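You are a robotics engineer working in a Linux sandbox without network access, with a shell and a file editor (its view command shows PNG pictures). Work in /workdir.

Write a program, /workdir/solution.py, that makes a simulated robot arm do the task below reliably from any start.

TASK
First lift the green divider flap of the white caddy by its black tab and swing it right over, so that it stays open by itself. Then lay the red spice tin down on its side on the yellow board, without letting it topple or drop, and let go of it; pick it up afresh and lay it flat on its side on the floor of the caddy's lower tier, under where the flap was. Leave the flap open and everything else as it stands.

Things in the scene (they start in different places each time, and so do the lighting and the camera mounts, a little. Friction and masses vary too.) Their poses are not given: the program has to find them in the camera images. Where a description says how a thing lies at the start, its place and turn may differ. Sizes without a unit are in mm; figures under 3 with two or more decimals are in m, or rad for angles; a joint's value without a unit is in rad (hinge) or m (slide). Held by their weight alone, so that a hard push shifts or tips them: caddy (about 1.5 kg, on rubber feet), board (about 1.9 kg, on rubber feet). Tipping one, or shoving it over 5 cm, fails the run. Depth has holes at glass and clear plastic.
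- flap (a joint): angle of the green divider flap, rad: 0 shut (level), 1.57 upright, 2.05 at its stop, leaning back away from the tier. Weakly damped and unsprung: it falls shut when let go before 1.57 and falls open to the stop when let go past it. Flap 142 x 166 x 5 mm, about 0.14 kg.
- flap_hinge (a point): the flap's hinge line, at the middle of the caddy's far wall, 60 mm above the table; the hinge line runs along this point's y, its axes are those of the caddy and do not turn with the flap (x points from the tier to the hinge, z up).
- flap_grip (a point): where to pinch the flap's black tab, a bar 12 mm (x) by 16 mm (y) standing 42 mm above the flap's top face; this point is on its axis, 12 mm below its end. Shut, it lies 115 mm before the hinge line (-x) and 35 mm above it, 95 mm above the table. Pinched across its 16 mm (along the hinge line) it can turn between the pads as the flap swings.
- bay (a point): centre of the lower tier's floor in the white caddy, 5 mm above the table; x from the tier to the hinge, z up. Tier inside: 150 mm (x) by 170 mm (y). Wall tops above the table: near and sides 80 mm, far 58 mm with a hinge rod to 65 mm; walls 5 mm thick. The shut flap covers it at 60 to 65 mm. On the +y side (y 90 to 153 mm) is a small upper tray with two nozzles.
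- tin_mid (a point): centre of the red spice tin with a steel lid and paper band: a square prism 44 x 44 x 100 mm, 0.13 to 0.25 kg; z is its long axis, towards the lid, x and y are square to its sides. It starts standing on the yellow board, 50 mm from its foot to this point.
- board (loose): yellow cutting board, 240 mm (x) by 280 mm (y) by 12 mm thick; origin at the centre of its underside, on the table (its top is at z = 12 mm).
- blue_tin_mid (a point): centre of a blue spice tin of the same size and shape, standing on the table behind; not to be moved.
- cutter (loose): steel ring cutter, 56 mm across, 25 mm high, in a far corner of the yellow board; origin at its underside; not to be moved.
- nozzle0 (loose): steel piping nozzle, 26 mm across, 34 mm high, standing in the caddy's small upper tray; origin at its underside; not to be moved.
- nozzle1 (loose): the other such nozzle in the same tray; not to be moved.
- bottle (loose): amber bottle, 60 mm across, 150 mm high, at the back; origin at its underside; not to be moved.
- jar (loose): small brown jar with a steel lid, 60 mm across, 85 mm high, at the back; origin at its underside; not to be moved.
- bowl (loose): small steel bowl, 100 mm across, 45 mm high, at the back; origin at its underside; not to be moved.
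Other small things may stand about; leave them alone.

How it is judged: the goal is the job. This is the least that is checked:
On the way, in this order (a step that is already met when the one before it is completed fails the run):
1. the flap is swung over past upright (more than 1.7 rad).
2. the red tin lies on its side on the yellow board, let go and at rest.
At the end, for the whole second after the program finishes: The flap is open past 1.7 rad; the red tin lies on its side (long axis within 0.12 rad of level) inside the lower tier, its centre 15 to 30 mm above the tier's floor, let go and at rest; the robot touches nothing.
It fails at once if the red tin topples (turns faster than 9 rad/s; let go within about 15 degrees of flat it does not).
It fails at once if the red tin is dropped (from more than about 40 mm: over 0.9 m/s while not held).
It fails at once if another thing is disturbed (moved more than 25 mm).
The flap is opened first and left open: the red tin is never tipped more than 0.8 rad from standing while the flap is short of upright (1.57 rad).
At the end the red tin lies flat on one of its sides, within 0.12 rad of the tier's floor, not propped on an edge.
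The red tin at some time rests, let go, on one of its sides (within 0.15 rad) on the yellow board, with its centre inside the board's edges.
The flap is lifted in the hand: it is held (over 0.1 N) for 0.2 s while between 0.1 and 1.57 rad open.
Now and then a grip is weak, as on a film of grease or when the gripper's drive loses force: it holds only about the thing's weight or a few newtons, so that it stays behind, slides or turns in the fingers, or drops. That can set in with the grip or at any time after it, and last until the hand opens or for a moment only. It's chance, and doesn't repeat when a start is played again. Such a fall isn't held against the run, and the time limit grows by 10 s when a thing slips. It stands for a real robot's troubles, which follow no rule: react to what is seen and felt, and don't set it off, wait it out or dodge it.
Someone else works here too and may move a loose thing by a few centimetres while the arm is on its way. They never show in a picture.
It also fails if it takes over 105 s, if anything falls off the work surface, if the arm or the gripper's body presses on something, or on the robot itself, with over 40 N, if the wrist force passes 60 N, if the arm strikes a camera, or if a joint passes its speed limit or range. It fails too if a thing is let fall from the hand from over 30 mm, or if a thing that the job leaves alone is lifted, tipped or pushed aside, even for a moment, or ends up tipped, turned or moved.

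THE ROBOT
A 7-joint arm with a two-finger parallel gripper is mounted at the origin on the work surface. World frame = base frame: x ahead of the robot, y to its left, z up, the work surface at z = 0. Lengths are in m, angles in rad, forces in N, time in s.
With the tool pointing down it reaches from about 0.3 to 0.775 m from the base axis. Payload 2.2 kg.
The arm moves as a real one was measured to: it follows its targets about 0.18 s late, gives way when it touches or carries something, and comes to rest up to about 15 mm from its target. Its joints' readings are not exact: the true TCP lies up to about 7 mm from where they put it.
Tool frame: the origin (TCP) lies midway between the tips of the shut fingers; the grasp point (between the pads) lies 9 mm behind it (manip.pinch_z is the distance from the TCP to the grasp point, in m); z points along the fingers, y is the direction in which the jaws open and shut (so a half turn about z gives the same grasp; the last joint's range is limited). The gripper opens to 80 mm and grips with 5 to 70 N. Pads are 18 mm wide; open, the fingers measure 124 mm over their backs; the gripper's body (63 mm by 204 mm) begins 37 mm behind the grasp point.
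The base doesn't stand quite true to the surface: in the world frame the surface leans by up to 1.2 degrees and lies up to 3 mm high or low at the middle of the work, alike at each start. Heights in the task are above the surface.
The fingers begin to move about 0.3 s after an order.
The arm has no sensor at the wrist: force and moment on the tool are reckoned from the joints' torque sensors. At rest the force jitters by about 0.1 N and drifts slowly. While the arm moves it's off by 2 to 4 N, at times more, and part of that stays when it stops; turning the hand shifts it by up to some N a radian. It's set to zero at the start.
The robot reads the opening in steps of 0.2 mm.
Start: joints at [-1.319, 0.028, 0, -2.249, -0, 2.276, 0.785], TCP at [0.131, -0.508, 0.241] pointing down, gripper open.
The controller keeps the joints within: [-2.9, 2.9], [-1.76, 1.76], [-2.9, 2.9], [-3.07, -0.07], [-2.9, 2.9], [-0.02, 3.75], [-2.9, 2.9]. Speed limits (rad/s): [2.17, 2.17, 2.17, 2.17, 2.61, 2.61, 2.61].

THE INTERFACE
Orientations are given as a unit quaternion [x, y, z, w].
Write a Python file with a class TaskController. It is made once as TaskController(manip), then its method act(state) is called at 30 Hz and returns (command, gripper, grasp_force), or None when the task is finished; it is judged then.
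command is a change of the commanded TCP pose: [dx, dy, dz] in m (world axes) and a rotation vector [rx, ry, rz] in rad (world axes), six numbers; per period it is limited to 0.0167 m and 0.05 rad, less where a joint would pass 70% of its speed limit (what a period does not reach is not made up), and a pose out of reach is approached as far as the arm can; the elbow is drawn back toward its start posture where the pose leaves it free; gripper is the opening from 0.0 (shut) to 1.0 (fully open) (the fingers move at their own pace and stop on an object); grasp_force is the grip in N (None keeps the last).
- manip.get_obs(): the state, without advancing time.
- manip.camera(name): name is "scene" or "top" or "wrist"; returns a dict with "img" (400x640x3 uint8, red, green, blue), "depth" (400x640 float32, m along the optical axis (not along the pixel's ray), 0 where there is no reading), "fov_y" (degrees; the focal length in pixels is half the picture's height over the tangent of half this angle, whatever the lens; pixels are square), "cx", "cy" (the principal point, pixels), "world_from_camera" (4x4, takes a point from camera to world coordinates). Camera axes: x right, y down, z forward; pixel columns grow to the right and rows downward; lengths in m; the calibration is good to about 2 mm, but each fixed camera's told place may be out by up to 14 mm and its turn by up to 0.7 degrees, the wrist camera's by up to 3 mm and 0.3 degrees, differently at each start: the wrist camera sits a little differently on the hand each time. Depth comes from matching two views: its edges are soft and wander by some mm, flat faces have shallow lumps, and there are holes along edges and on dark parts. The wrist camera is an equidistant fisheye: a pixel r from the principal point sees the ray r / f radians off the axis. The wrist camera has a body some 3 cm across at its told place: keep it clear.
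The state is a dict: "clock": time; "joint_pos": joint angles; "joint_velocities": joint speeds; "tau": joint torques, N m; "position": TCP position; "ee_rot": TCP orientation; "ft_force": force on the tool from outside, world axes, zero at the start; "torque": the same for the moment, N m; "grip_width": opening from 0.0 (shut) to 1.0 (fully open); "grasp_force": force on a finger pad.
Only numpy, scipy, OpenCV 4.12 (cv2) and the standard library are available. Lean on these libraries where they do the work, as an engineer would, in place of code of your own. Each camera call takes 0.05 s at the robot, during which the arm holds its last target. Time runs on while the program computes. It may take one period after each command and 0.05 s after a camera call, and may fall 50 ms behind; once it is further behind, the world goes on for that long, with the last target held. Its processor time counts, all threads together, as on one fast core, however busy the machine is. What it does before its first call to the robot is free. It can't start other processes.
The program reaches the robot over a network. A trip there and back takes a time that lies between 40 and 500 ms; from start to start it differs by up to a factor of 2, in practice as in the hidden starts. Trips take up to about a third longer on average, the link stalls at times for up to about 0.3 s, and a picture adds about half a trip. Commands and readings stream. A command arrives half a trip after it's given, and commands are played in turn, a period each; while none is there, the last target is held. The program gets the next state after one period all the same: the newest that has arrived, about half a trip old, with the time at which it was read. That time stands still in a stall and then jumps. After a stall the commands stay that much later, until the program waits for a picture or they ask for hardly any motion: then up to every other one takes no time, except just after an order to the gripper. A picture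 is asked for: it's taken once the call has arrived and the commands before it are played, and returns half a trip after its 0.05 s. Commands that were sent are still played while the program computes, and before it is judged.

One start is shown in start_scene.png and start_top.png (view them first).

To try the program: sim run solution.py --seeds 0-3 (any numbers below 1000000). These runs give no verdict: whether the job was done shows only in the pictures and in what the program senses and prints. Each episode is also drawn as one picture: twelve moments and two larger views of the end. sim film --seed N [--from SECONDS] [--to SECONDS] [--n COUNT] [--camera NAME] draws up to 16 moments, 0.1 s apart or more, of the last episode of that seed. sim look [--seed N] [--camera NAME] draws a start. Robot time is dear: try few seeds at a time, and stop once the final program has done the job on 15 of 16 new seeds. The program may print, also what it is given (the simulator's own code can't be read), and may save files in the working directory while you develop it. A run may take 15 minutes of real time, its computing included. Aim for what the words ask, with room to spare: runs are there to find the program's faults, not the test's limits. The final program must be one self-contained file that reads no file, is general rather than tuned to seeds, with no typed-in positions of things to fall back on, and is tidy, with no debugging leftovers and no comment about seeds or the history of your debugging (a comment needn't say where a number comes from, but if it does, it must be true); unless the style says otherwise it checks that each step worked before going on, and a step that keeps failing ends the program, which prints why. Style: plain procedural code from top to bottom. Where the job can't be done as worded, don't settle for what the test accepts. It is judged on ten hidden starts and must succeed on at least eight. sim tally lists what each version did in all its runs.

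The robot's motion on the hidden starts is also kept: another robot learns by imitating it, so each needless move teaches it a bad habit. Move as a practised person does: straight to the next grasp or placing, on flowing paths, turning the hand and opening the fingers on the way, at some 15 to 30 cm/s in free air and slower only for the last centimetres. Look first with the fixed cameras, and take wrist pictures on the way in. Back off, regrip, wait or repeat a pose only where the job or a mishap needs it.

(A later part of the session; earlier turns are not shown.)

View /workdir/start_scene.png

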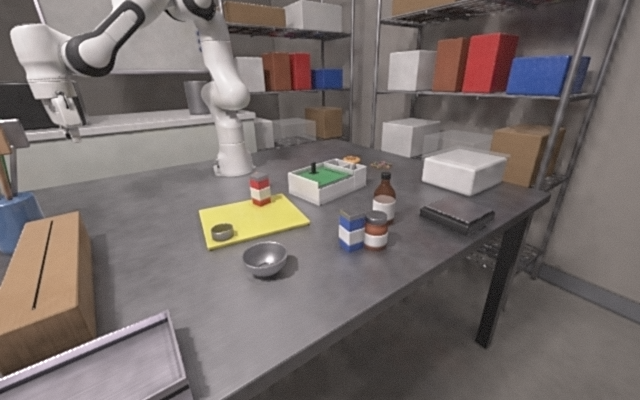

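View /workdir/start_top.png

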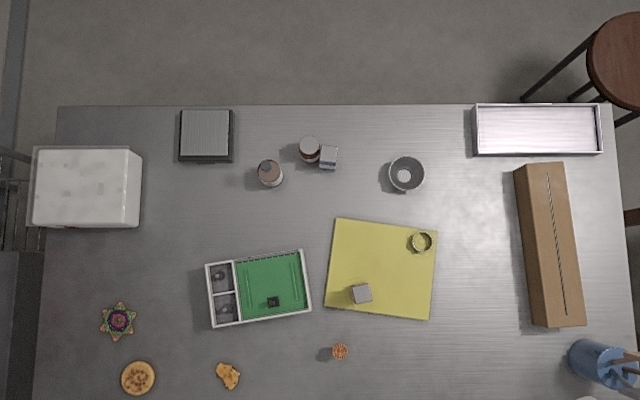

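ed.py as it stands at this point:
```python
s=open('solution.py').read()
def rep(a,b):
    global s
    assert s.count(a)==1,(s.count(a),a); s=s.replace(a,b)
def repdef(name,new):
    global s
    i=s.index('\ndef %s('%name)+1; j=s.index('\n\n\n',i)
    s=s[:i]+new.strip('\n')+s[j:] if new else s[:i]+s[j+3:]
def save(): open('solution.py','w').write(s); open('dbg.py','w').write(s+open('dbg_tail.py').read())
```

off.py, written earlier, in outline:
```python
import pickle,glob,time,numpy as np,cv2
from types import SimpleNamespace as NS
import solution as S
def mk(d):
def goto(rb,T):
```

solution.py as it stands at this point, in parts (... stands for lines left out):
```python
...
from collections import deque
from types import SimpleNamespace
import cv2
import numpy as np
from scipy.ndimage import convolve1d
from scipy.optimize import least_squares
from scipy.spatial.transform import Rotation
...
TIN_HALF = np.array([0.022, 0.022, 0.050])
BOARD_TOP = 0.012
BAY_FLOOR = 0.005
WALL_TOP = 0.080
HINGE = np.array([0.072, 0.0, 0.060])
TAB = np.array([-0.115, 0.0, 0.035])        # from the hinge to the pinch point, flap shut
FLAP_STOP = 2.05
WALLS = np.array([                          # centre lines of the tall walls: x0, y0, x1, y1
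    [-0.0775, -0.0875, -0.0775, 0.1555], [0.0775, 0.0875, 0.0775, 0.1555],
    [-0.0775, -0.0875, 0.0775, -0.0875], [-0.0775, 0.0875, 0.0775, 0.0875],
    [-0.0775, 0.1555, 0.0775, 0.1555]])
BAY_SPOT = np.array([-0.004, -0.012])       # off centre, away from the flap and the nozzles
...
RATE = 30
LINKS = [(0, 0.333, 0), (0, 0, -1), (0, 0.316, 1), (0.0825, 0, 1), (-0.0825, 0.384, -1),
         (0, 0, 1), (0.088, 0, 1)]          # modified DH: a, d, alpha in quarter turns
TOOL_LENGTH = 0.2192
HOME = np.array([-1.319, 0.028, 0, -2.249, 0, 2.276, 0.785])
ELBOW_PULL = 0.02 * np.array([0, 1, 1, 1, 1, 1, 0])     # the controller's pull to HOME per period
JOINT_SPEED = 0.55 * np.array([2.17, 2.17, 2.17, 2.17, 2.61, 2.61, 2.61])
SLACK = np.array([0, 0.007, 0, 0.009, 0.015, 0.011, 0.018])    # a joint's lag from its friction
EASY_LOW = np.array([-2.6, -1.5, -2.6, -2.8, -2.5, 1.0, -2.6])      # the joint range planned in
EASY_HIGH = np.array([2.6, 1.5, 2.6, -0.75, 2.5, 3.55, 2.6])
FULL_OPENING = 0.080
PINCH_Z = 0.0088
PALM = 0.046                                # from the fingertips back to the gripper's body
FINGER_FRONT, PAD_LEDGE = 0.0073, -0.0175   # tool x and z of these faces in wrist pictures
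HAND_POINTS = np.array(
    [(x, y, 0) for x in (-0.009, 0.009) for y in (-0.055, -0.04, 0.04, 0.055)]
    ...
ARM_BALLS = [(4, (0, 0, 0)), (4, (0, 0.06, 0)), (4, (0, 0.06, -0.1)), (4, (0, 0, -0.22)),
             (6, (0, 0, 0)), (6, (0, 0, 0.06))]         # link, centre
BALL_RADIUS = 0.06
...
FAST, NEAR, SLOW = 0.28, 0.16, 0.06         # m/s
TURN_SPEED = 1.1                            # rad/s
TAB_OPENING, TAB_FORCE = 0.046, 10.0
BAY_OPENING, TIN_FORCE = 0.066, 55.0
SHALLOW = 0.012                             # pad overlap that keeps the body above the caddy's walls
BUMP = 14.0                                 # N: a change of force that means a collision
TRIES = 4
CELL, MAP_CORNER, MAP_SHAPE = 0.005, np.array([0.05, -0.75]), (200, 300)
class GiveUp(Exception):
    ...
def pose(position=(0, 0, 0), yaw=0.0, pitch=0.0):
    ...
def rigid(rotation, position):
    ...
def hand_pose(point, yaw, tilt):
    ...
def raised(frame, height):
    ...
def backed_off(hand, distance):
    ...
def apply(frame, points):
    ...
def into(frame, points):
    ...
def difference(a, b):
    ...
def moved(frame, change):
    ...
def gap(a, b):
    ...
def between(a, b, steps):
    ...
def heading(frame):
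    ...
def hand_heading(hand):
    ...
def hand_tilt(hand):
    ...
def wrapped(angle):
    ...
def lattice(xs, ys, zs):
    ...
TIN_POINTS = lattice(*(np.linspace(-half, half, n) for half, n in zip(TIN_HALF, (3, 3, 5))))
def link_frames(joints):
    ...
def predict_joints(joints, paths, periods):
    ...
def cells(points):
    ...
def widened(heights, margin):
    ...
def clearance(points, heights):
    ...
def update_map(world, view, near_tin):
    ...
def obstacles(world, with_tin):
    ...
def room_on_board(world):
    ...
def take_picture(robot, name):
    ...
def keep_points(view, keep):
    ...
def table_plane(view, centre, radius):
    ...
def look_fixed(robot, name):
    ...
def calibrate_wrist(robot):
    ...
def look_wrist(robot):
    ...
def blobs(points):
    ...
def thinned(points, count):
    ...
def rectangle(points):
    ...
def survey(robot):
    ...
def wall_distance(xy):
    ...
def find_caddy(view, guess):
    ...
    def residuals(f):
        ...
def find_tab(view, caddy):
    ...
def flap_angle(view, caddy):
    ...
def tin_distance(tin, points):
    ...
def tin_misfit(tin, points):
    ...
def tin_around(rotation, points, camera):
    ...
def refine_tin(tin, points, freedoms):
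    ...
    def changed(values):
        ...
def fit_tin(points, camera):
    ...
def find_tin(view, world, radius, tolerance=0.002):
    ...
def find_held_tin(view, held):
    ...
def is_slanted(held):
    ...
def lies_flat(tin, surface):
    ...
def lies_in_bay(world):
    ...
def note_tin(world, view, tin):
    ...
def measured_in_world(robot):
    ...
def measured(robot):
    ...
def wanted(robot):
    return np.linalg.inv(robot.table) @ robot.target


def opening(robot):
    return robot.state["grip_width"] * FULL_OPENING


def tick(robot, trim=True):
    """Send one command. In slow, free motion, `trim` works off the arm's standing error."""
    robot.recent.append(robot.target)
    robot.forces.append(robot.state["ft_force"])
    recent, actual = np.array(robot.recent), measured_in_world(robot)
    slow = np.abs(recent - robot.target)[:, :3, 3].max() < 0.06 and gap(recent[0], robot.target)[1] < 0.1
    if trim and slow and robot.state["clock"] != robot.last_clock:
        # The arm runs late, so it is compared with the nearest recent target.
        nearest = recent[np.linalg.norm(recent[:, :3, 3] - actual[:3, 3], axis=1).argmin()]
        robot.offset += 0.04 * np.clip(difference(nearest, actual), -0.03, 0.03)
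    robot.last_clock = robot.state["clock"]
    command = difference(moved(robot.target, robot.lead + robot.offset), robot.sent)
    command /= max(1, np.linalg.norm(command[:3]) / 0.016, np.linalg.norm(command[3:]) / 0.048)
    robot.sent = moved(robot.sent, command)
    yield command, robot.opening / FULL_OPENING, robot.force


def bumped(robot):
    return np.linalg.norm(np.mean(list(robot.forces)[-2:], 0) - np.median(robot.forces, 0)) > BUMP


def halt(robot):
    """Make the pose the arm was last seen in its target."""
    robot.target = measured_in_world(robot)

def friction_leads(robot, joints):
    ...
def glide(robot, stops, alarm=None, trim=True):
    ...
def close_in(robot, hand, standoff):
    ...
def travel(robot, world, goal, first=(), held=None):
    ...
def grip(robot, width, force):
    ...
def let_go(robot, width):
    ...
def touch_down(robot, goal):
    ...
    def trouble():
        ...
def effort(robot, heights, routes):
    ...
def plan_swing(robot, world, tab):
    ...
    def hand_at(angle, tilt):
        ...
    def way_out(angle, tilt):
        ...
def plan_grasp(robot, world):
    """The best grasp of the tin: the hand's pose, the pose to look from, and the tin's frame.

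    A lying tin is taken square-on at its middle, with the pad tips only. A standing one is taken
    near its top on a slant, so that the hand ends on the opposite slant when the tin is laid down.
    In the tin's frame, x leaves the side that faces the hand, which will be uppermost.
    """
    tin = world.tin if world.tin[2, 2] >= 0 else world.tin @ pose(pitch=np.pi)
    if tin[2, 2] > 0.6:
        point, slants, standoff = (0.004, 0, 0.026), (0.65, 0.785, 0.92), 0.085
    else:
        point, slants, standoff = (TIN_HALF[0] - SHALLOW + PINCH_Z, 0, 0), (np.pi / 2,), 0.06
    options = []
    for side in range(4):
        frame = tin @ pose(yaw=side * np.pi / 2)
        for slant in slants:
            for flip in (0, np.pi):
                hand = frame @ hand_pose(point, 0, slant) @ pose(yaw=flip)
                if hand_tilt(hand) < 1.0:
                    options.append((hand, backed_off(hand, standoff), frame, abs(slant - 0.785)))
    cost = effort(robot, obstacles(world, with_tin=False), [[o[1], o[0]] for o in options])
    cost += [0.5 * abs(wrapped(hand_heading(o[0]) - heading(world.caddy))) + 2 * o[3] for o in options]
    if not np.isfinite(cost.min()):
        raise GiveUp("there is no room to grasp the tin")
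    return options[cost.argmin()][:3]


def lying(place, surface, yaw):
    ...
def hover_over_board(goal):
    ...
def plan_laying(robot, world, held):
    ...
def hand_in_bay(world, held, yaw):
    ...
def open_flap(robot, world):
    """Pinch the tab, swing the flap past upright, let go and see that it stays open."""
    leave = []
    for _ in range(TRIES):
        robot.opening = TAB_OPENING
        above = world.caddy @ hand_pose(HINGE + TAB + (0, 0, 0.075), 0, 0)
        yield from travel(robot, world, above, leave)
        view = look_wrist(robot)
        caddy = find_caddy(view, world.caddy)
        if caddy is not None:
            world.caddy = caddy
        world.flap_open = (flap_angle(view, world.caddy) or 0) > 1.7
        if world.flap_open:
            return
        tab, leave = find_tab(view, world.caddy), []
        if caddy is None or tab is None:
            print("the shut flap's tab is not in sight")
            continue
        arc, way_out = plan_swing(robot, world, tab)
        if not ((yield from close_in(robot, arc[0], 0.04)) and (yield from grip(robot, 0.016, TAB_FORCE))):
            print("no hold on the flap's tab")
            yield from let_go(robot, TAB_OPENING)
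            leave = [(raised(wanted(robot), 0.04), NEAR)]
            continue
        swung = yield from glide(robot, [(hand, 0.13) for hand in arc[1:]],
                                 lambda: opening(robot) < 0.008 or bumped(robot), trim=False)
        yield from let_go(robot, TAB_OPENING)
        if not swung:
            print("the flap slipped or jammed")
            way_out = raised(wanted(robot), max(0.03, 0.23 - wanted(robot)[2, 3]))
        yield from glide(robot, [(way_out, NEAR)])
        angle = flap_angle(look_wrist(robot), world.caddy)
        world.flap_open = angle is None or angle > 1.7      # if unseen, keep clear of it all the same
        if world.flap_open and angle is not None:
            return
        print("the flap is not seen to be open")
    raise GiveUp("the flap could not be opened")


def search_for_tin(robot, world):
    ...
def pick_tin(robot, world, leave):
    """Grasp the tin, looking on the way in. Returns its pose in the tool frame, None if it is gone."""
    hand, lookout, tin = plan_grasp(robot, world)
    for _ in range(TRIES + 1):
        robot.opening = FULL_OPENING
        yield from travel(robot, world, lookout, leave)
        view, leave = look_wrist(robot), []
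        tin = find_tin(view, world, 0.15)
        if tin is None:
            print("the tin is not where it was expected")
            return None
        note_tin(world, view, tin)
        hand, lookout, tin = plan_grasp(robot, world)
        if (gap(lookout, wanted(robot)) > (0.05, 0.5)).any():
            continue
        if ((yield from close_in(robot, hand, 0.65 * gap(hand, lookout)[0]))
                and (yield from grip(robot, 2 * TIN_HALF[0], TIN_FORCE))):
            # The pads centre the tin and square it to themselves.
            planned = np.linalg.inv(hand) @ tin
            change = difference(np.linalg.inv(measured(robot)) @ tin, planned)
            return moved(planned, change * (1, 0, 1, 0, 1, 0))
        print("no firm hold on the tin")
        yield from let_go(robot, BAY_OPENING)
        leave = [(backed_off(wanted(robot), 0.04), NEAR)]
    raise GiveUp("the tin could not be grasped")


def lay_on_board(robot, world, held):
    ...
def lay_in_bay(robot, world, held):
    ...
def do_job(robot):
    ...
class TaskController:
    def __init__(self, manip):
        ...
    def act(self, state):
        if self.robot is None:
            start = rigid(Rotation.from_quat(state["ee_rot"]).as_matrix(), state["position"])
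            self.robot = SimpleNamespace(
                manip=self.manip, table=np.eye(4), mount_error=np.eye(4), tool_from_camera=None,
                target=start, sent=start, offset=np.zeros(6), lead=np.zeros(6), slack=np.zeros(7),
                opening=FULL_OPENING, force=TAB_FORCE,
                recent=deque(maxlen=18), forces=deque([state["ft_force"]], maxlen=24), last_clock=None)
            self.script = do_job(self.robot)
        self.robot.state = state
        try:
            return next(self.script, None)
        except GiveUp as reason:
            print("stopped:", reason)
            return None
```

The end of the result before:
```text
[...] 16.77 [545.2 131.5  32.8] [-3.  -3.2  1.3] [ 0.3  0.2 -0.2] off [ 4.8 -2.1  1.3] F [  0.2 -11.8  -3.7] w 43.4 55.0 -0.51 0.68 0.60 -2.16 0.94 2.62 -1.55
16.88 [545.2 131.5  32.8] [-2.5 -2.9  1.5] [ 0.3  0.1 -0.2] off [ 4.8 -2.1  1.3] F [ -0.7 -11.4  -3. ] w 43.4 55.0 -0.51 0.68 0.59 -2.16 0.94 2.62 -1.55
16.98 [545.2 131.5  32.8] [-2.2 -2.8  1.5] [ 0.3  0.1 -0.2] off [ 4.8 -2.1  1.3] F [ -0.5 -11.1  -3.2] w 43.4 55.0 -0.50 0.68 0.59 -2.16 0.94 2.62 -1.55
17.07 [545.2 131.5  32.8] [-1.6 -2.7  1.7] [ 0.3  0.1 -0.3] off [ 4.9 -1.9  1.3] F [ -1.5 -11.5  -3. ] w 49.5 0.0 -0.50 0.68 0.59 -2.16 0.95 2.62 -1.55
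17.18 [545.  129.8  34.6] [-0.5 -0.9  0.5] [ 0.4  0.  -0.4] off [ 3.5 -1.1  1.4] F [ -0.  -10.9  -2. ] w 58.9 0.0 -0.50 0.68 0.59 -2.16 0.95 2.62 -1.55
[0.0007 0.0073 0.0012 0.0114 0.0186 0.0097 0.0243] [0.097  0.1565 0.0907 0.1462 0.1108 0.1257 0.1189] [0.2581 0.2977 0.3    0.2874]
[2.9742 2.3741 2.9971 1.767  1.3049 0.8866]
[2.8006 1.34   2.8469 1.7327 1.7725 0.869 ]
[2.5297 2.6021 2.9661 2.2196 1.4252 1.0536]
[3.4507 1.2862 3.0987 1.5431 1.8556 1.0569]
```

```bash
cd /workdir; cat > t8.py <<'E'
import pickle,sys,numpy as np,solution as S
np.set_printoptions(precision=4,suppress=True,linewidth=200)
A=[];B=[];G=[];files=sys.argv[1:]
for n,f in enumerate(files):
    log,_=pickle.load(open(f,'rb')); Q=np.array([l[0]['joint_pos'] for l in log])
    sent=np.array([S.moved(l[1],l[2]) for l in log]); T=np.array([l[1] for l in log]); qc=S.predict_joints(Q[0],sent[None],1)[0]
    s=np.zeros(7);SS=[];c0=np.array([.005,.007,.005,.01,.018,.012,.022])
    for i in range(len(log)): s=np.clip(s+(qc[i]-qc[max(i-1,0)])/c0,-1,1); SS.append(s)
    for i in range(20,len(log),2):
        st=log[i][0]
        if abs(T[i-18:i-3]-T[i-4]).max()<.0015 and st['grasp_force']==0 and st['grip_width']>.45 and log[i][3]==0:
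            F=S.link_frames(Q[i][None])[0]; J=np.r_[np.cross(F[:7,:3,2],F[7,:3,3]-F[:7,:3,3]).T,F[:7,:3,2].T]; W=np.array([1,1,1,.2,.2,.2])
            A.append(-J*SS[i-9]*W[:,None]); B.append(S.difference(F[7],sent[i-9])*W); G.append(J*W[:,None])
A=np.array(A);B=np.array(B);G=np.array(G);print(len(B),'raw',np.sqrt((B**2).mean(0))*1e3)
x=np.linalg.lstsq(A.reshape(-1,7),B.ravel(),rcond=None)[0]; print(x,np.sqrt(((A@x-B)**2).mean(0))*1e3)
print('now',np.sqrt(((A@S.SLACK-B)**2).mean(0))*1e3)
AG=np.concatenate([A,G[...,[1,3,5]]],2); x=np.linalg.lstsq(AG.reshape(-1,10),B.ravel(),rcond=None)[0]; print(x,np.sqrt(((AG@x-B)**2).mean(0))*1e3)
E
python3 t8.py data/r2*
```

```text
179 raw [5.7382 3.1946 2.5016 3.8158 1.8644 3.2408]
[0.0022 0.0102 0.0043 0.0134 0.0145 0.0055 0.0233] [3.1824 2.1643 2.172  2.2697 2.2079 1.5348]
now [4.4206 2.6377 2.1401 2.9164 1.5358 1.1664]
[ 0.0022  0.0101  0.0042  0.0135  0.0145  0.0066  0.0234 -0.0004 -0.0011  0.0025] [3.1721 2.1565 2.1639 2.2715 2.2136 1.5373]
```

```bash
cd /workdir; python3 - <<'E'
from ed import *
rep("np.array([0, 0.007, 0, 0.009, 0.015, 0.011, 0.018])    # a joint's lag from its friction","np.array([2, 8, 3, 12, 15, 8, 20]) * 1e-3       # a joint's lag from its friction")
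rep("2.5, 3.55, 2.6]","2.5, 3.3, 2.6]")
repdef('tick','''
def tick(robot, trim=True):
    """Send one command. In slow, free motion, `trim` works off the arm's standing error."""
    robot.recent.append(robot.target)
    robot.forces.append(robot.state["ft_force"])
    recent, actual = np.array(robot.recent), measured_in_world(robot)
    lately = gap(recent[0], robot.target)
    if (lately > (0.07, 0.15)).any():
        robot.offset *= 0.96                # the standing error changes with the direction of travel
    elif trim and robot.state["clock"] != robot.previous["clock"]:
        # The arm runs late, so it is compared with the nearest recent target.
        nearest = recent[np.linalg.norm(recent[:, :3, 3] - actual[:3, 3], axis=1).argmin()]
        stuck = lately[0] < 0.003 and np.abs(actual[:3, 3] - robot.previous["position"]).max() < 2e-4
        robot.offset += (0.08 if stuck else 0.035) * np.clip(difference(nearest, actual), -0.03, 0.03)
    robot.previous = robot.state
    command = difference(moved(robot.target, robot.lead + robot.offset), robot.sent)
    command /= max(1, np.linalg.norm(command[:3]) / 0.016, np.linalg.norm(command[3:]) / 0.048)
    robot.sent = moved(robot.sent, command)
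    yield command, robot.opening / FULL_OPENING, robot.force
''')
rep("last_clock=None","previous=state")
rep("(0.004, 0, 0.026), (0.65","(0.005, 0, 0.028), (0.65")
repdef('close_in','''
def close_in(robot, hand, standoff, depth_tolerance):
    """Slide the open fingers along their axis onto `hand`. False on a bump or if they stay far off."""
    stops = [(backed_off(hand, standoff), NEAR), (backed_off(hand, 0.014), NEAR), (hand, SLOW)]
    if not (yield from glide(robot, stops, lambda: bumped(robot))):
        return False
    for _ in range(3 * RATE):
        if bumped(robot):
            halt(robot)
            return False
        error = np.abs(into(hand, measured(robot)[:3, 3]))
        if (error < (0.006, 0.005, depth_tolerance)).all() and gap(hand, measured(robot))[1] < 0.04:
            return True
        yield from tick(robot)
    return False
''')
rep("close_in(robot, arc[0], 0.04)) and (yield from grip(","close_in(robot, arc[0], 0.04, 0.006))\n                and (yield from grip(")
rep("""        if ((yield from close_in(robot, hand, 0.65 * gap(hand, lookout)[0]))
""","""        planned = np.linalg.inv(hand) @ tin
        depth_tolerance = 0.006 if is_slanted(planned) else 0.0025
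        if ((yield from close_in(robot, hand, 0.65 * gap(hand, lookout)[0], depth_tolerance))
""")
rep("""themselves.
            planned = np.linalg.inv(hand) @ tin
""","themselves.\n")
save()
E
cat > off2.py <<'E'
from off import *
import copy
rng=np.random.default_rng(0); res=[]; bad=0
files=sorted(glob.glob('data/r*.pkl'))
for f in files:
    log,pics=pickle.load(open(f,'rb')); d={'top':pics[0][1],'wrist':pics[1][1],'st':log[0][0]}; w0=S.survey(mk(d))
    room=S.room_on_board(w0); P=S.MAP_CORNER+np.argwhere(room>.035)*S.CELL
    for k in range(15):
        w=copy.deepcopy(w0); rb=mk(d); w.tin=S.pose((*P[rng.integers(len(P))],.062),rng.uniform(0,1.57)); t=w.tin.copy()
        try:
            o=plan(rb,w,False); res.append(np.r_[t[:2,3],o[1][1],o[2][1],o[2][2],o[1][2][[3,5]],o[2][3][[3,4,5,6]]])
        except S.GiveUp as e: bad+=1; print(f,e,t[:2,3],S.heading(t),w.caddy[:2,3])
res=np.array(res); print(bad,len(res)); np.set_printoptions(precision=2); print(res[::4]); print(res.min(0),res.max(0),sep='\n')
E
OMP_NUM_THREADS=1 python3 off2.py
```

```text
data/r20554_3187.pkl there is no room to lay the tin on the board [ 0.565 -0.235] 0.06432843257982566 [0.4922 0.1562]
data/r20554_3187.pkl there is no room to lay the tin on the board [ 0.625 -0.175] 0.0042994452671325095 [0.4922 0.1562]
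data/r20554_3187.pkl there is no room to lay the tin on the board [ 0.605 -0.22 ] 1.355190908089322 [0.4922 0.1562]
data/r20554_3188.pkl there is no room to lay the tin on the board [0.475 0.325] 1.0160875331715726 [ 0.6162 -0.1292]
data/r20554_3188.pkl there is no room to lay the tin on the board [0.495 0.385] 0.602373760191157 [ 0.6162 -0.1292]
data/r20554_3188.pkl there is no room to lay the tin on the board [0.59  0.405] 0.6106066356471929 [ 0.6162 -0.1292]
data/r20554_3188.pkl there is no room to lay the tin on the board [0.55  0.245] 0.8248062862868897 [ 0.6162 -0.1292]
data/r20554_3188.pkl there is no room to lay the tin on the board [0.57 0.37] 0.48707974462756043 [ 0.6162 -0.1292]
data/r20554_3188.pkl there is no room to lay the tin on the board [0.54 0.35] 0.8973018342457247 [ 0.6162 -0.1292]
data/r20554_3188.pkl there is no room to lay the tin on the board [0.57  0.355] 0.5305206240461993 [ 0.6162 -0.1292]
data/r20554_3188.pkl there is no room to lay the tin on the board [0.55  0.355] 0.6148418308292132 [ 0.6162 -0.1292]
data/r20763_5383.pkl there is no room to lay the tin on the board [0.54  0.235] 0.35663742184740616 [ 0.4256 -0.2376]
data/r20763_5383.pkl there is no room to lay the tin on the board [0.6  0.18] 0.23593876302489733 [ 0.4256 -0.2376]
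data/r20763_5383.pkl there is no room to lay the tin on the board [0.54  0.295] 0.7070328056393804 [ 0.4256 -0.2376]
data/r20763_5383.pkl there is no room to lay the tin on the board [0.65 0.28] 0.3621082681201835 [ 0.4256 -0.2376]
data/r20763_5383.pkl there is no room to lay the tin on the board [0.625 0.29 ] 0.08167344267112309 [ 0.4256 -0.2376]
data/r20763_5383.pkl there is no room to lay the tin on the board [0.58 0.18] 0.31166547987953086 [ 0.4256 -0.2376]
data/r20763_5383.pkl there is no room to lay the tin on the board [0.59  0.175] 0.4689529285257085 [ 0.4256 -0.2376]
data/r20767_5381.pkl there is no room to lay the tin on the board [0.53 0.31] 0.7535810403782965 [ 0.574  -0.2203]
data/r20767_5381.pkl there is no room to lay the tin on the board [0.61  0.165] 0.41782452749889937 [ 0.574  -0.2203]
data/r20767_5381.pkl there is no room to lay the tin on the board [0.475 0.2  ] 0.9645659977099248 [ 0.574  -0.2203]
data/r20771_5380.pkl there is no room to lay the tin on the board [0.585 0.005] 0.1955508881613951 [0.5885 0.1818]
22 68
[[ 0.61 -0.19 -1.15  0.65  0.56 -0.22  0.49 -0.92 -1.34  1.72 -2.25  0.15  3.16 -0.94]
 [ 0.56 -0.22  0.85  0.78  0.56 -0.22  0.89 -0.79 -1.66  1.93 -1.99  0.88  2.49 -1.52]
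 [ 0.49 -0.3  -0.72  0.65  0.55 -0.24  0.89 -0.92 -1.45  1.62 -1.97  0.88  2.4  -1.6 ]
 [ 0.56  0.28  1.57  0.78  0.52  0.26  1.66 -0.79 -1.47  1.79 -2.1   1.03  2.54 -1.6 ]
 [ 0.53  0.23 -0.17  0.78  0.52  0.26  1.27 -0.79 -1.41  1.56 -2.36  0.17  3.27 -0.8 ]
 [ 0.49  0.2  -0.26  0.78  0.55  0.18  1.44 -0.79 -1.69  1.69 -2.14  1.05  2.65 -1.59]
 [ 0.56  0.12  0.14  0.65  0.53  0.15  1.83 -0.92 -1.48  1.62 -1.96  0.72  2.2  -1.66]
 [ 0.46 -0.26 -0.58  0.65  0.43 -0.18  0.92 -0.92 -1.71  1.73 -2.36  1.15  2.31 -1.93]
 [ 0.35 -0.12 -0.6   0.78  0.47 -0.1   0.92 -0.79 -2.22  1.84 -2.39  1.37  2.47 -1.88]
 [ 0.41 -0.11 -0.74  0.78  0.44 -0.1   0.92 -0.79 -2.04  1.79 -2.46  1.4   2.45 -1.94]
 [ 0.52 -0.07 -1.39  0.78  0.43 -0.13  0.14 -0.79 -2.01  2.03 -2.62  2.46  2.52 -2.16]
 [ 0.49  0.23 -0.03  0.78  0.52  0.24  1.62 -0.79 -1.55  1.59 -2.14  1.    2.59 -1.59]
 [ 0.62  0.16 -1.21  0.78  0.59  0.21 -0.35 -0.79 -1.67  2.07 -2.23 -0.05  3.33  2.12]
 [ 0.59  0.16 -0.42  0.65  0.61  0.23  1.22 -0.92 -1.42  1.7  -2.1   0.28  3.1  -1.  ]
 [ 0.56 -0.05 -0.11  0.65  0.56 -0.06  0.93 -0.92 -1.54  1.65 -2.18  1.36  2.52 -1.83]
 [ 0.48 -0.12 -0.05  0.78  0.53 -0.07  1.33 -0.79 -1.72  1.62 -2.11  0.82  2.37 -1.66]
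 [ 0.56 -0.05 -0.65  0.78  0.56 -0.06  0.93 -0.79 -1.46  1.57 -2.2   1.2   2.71 -1.67]]
[ 0.35 -0.3  -2.   -0.65  0.4  -0.24 -1.08 -0.92 -2.33  1.52 -2.62 -0.53  1.93 -2.16]
[ 0.65  0.4   2.55  0.78  0.62  0.36  2.05  0.92 -1.12  3.13 -1.29  2.46  3.4   2.25]
```

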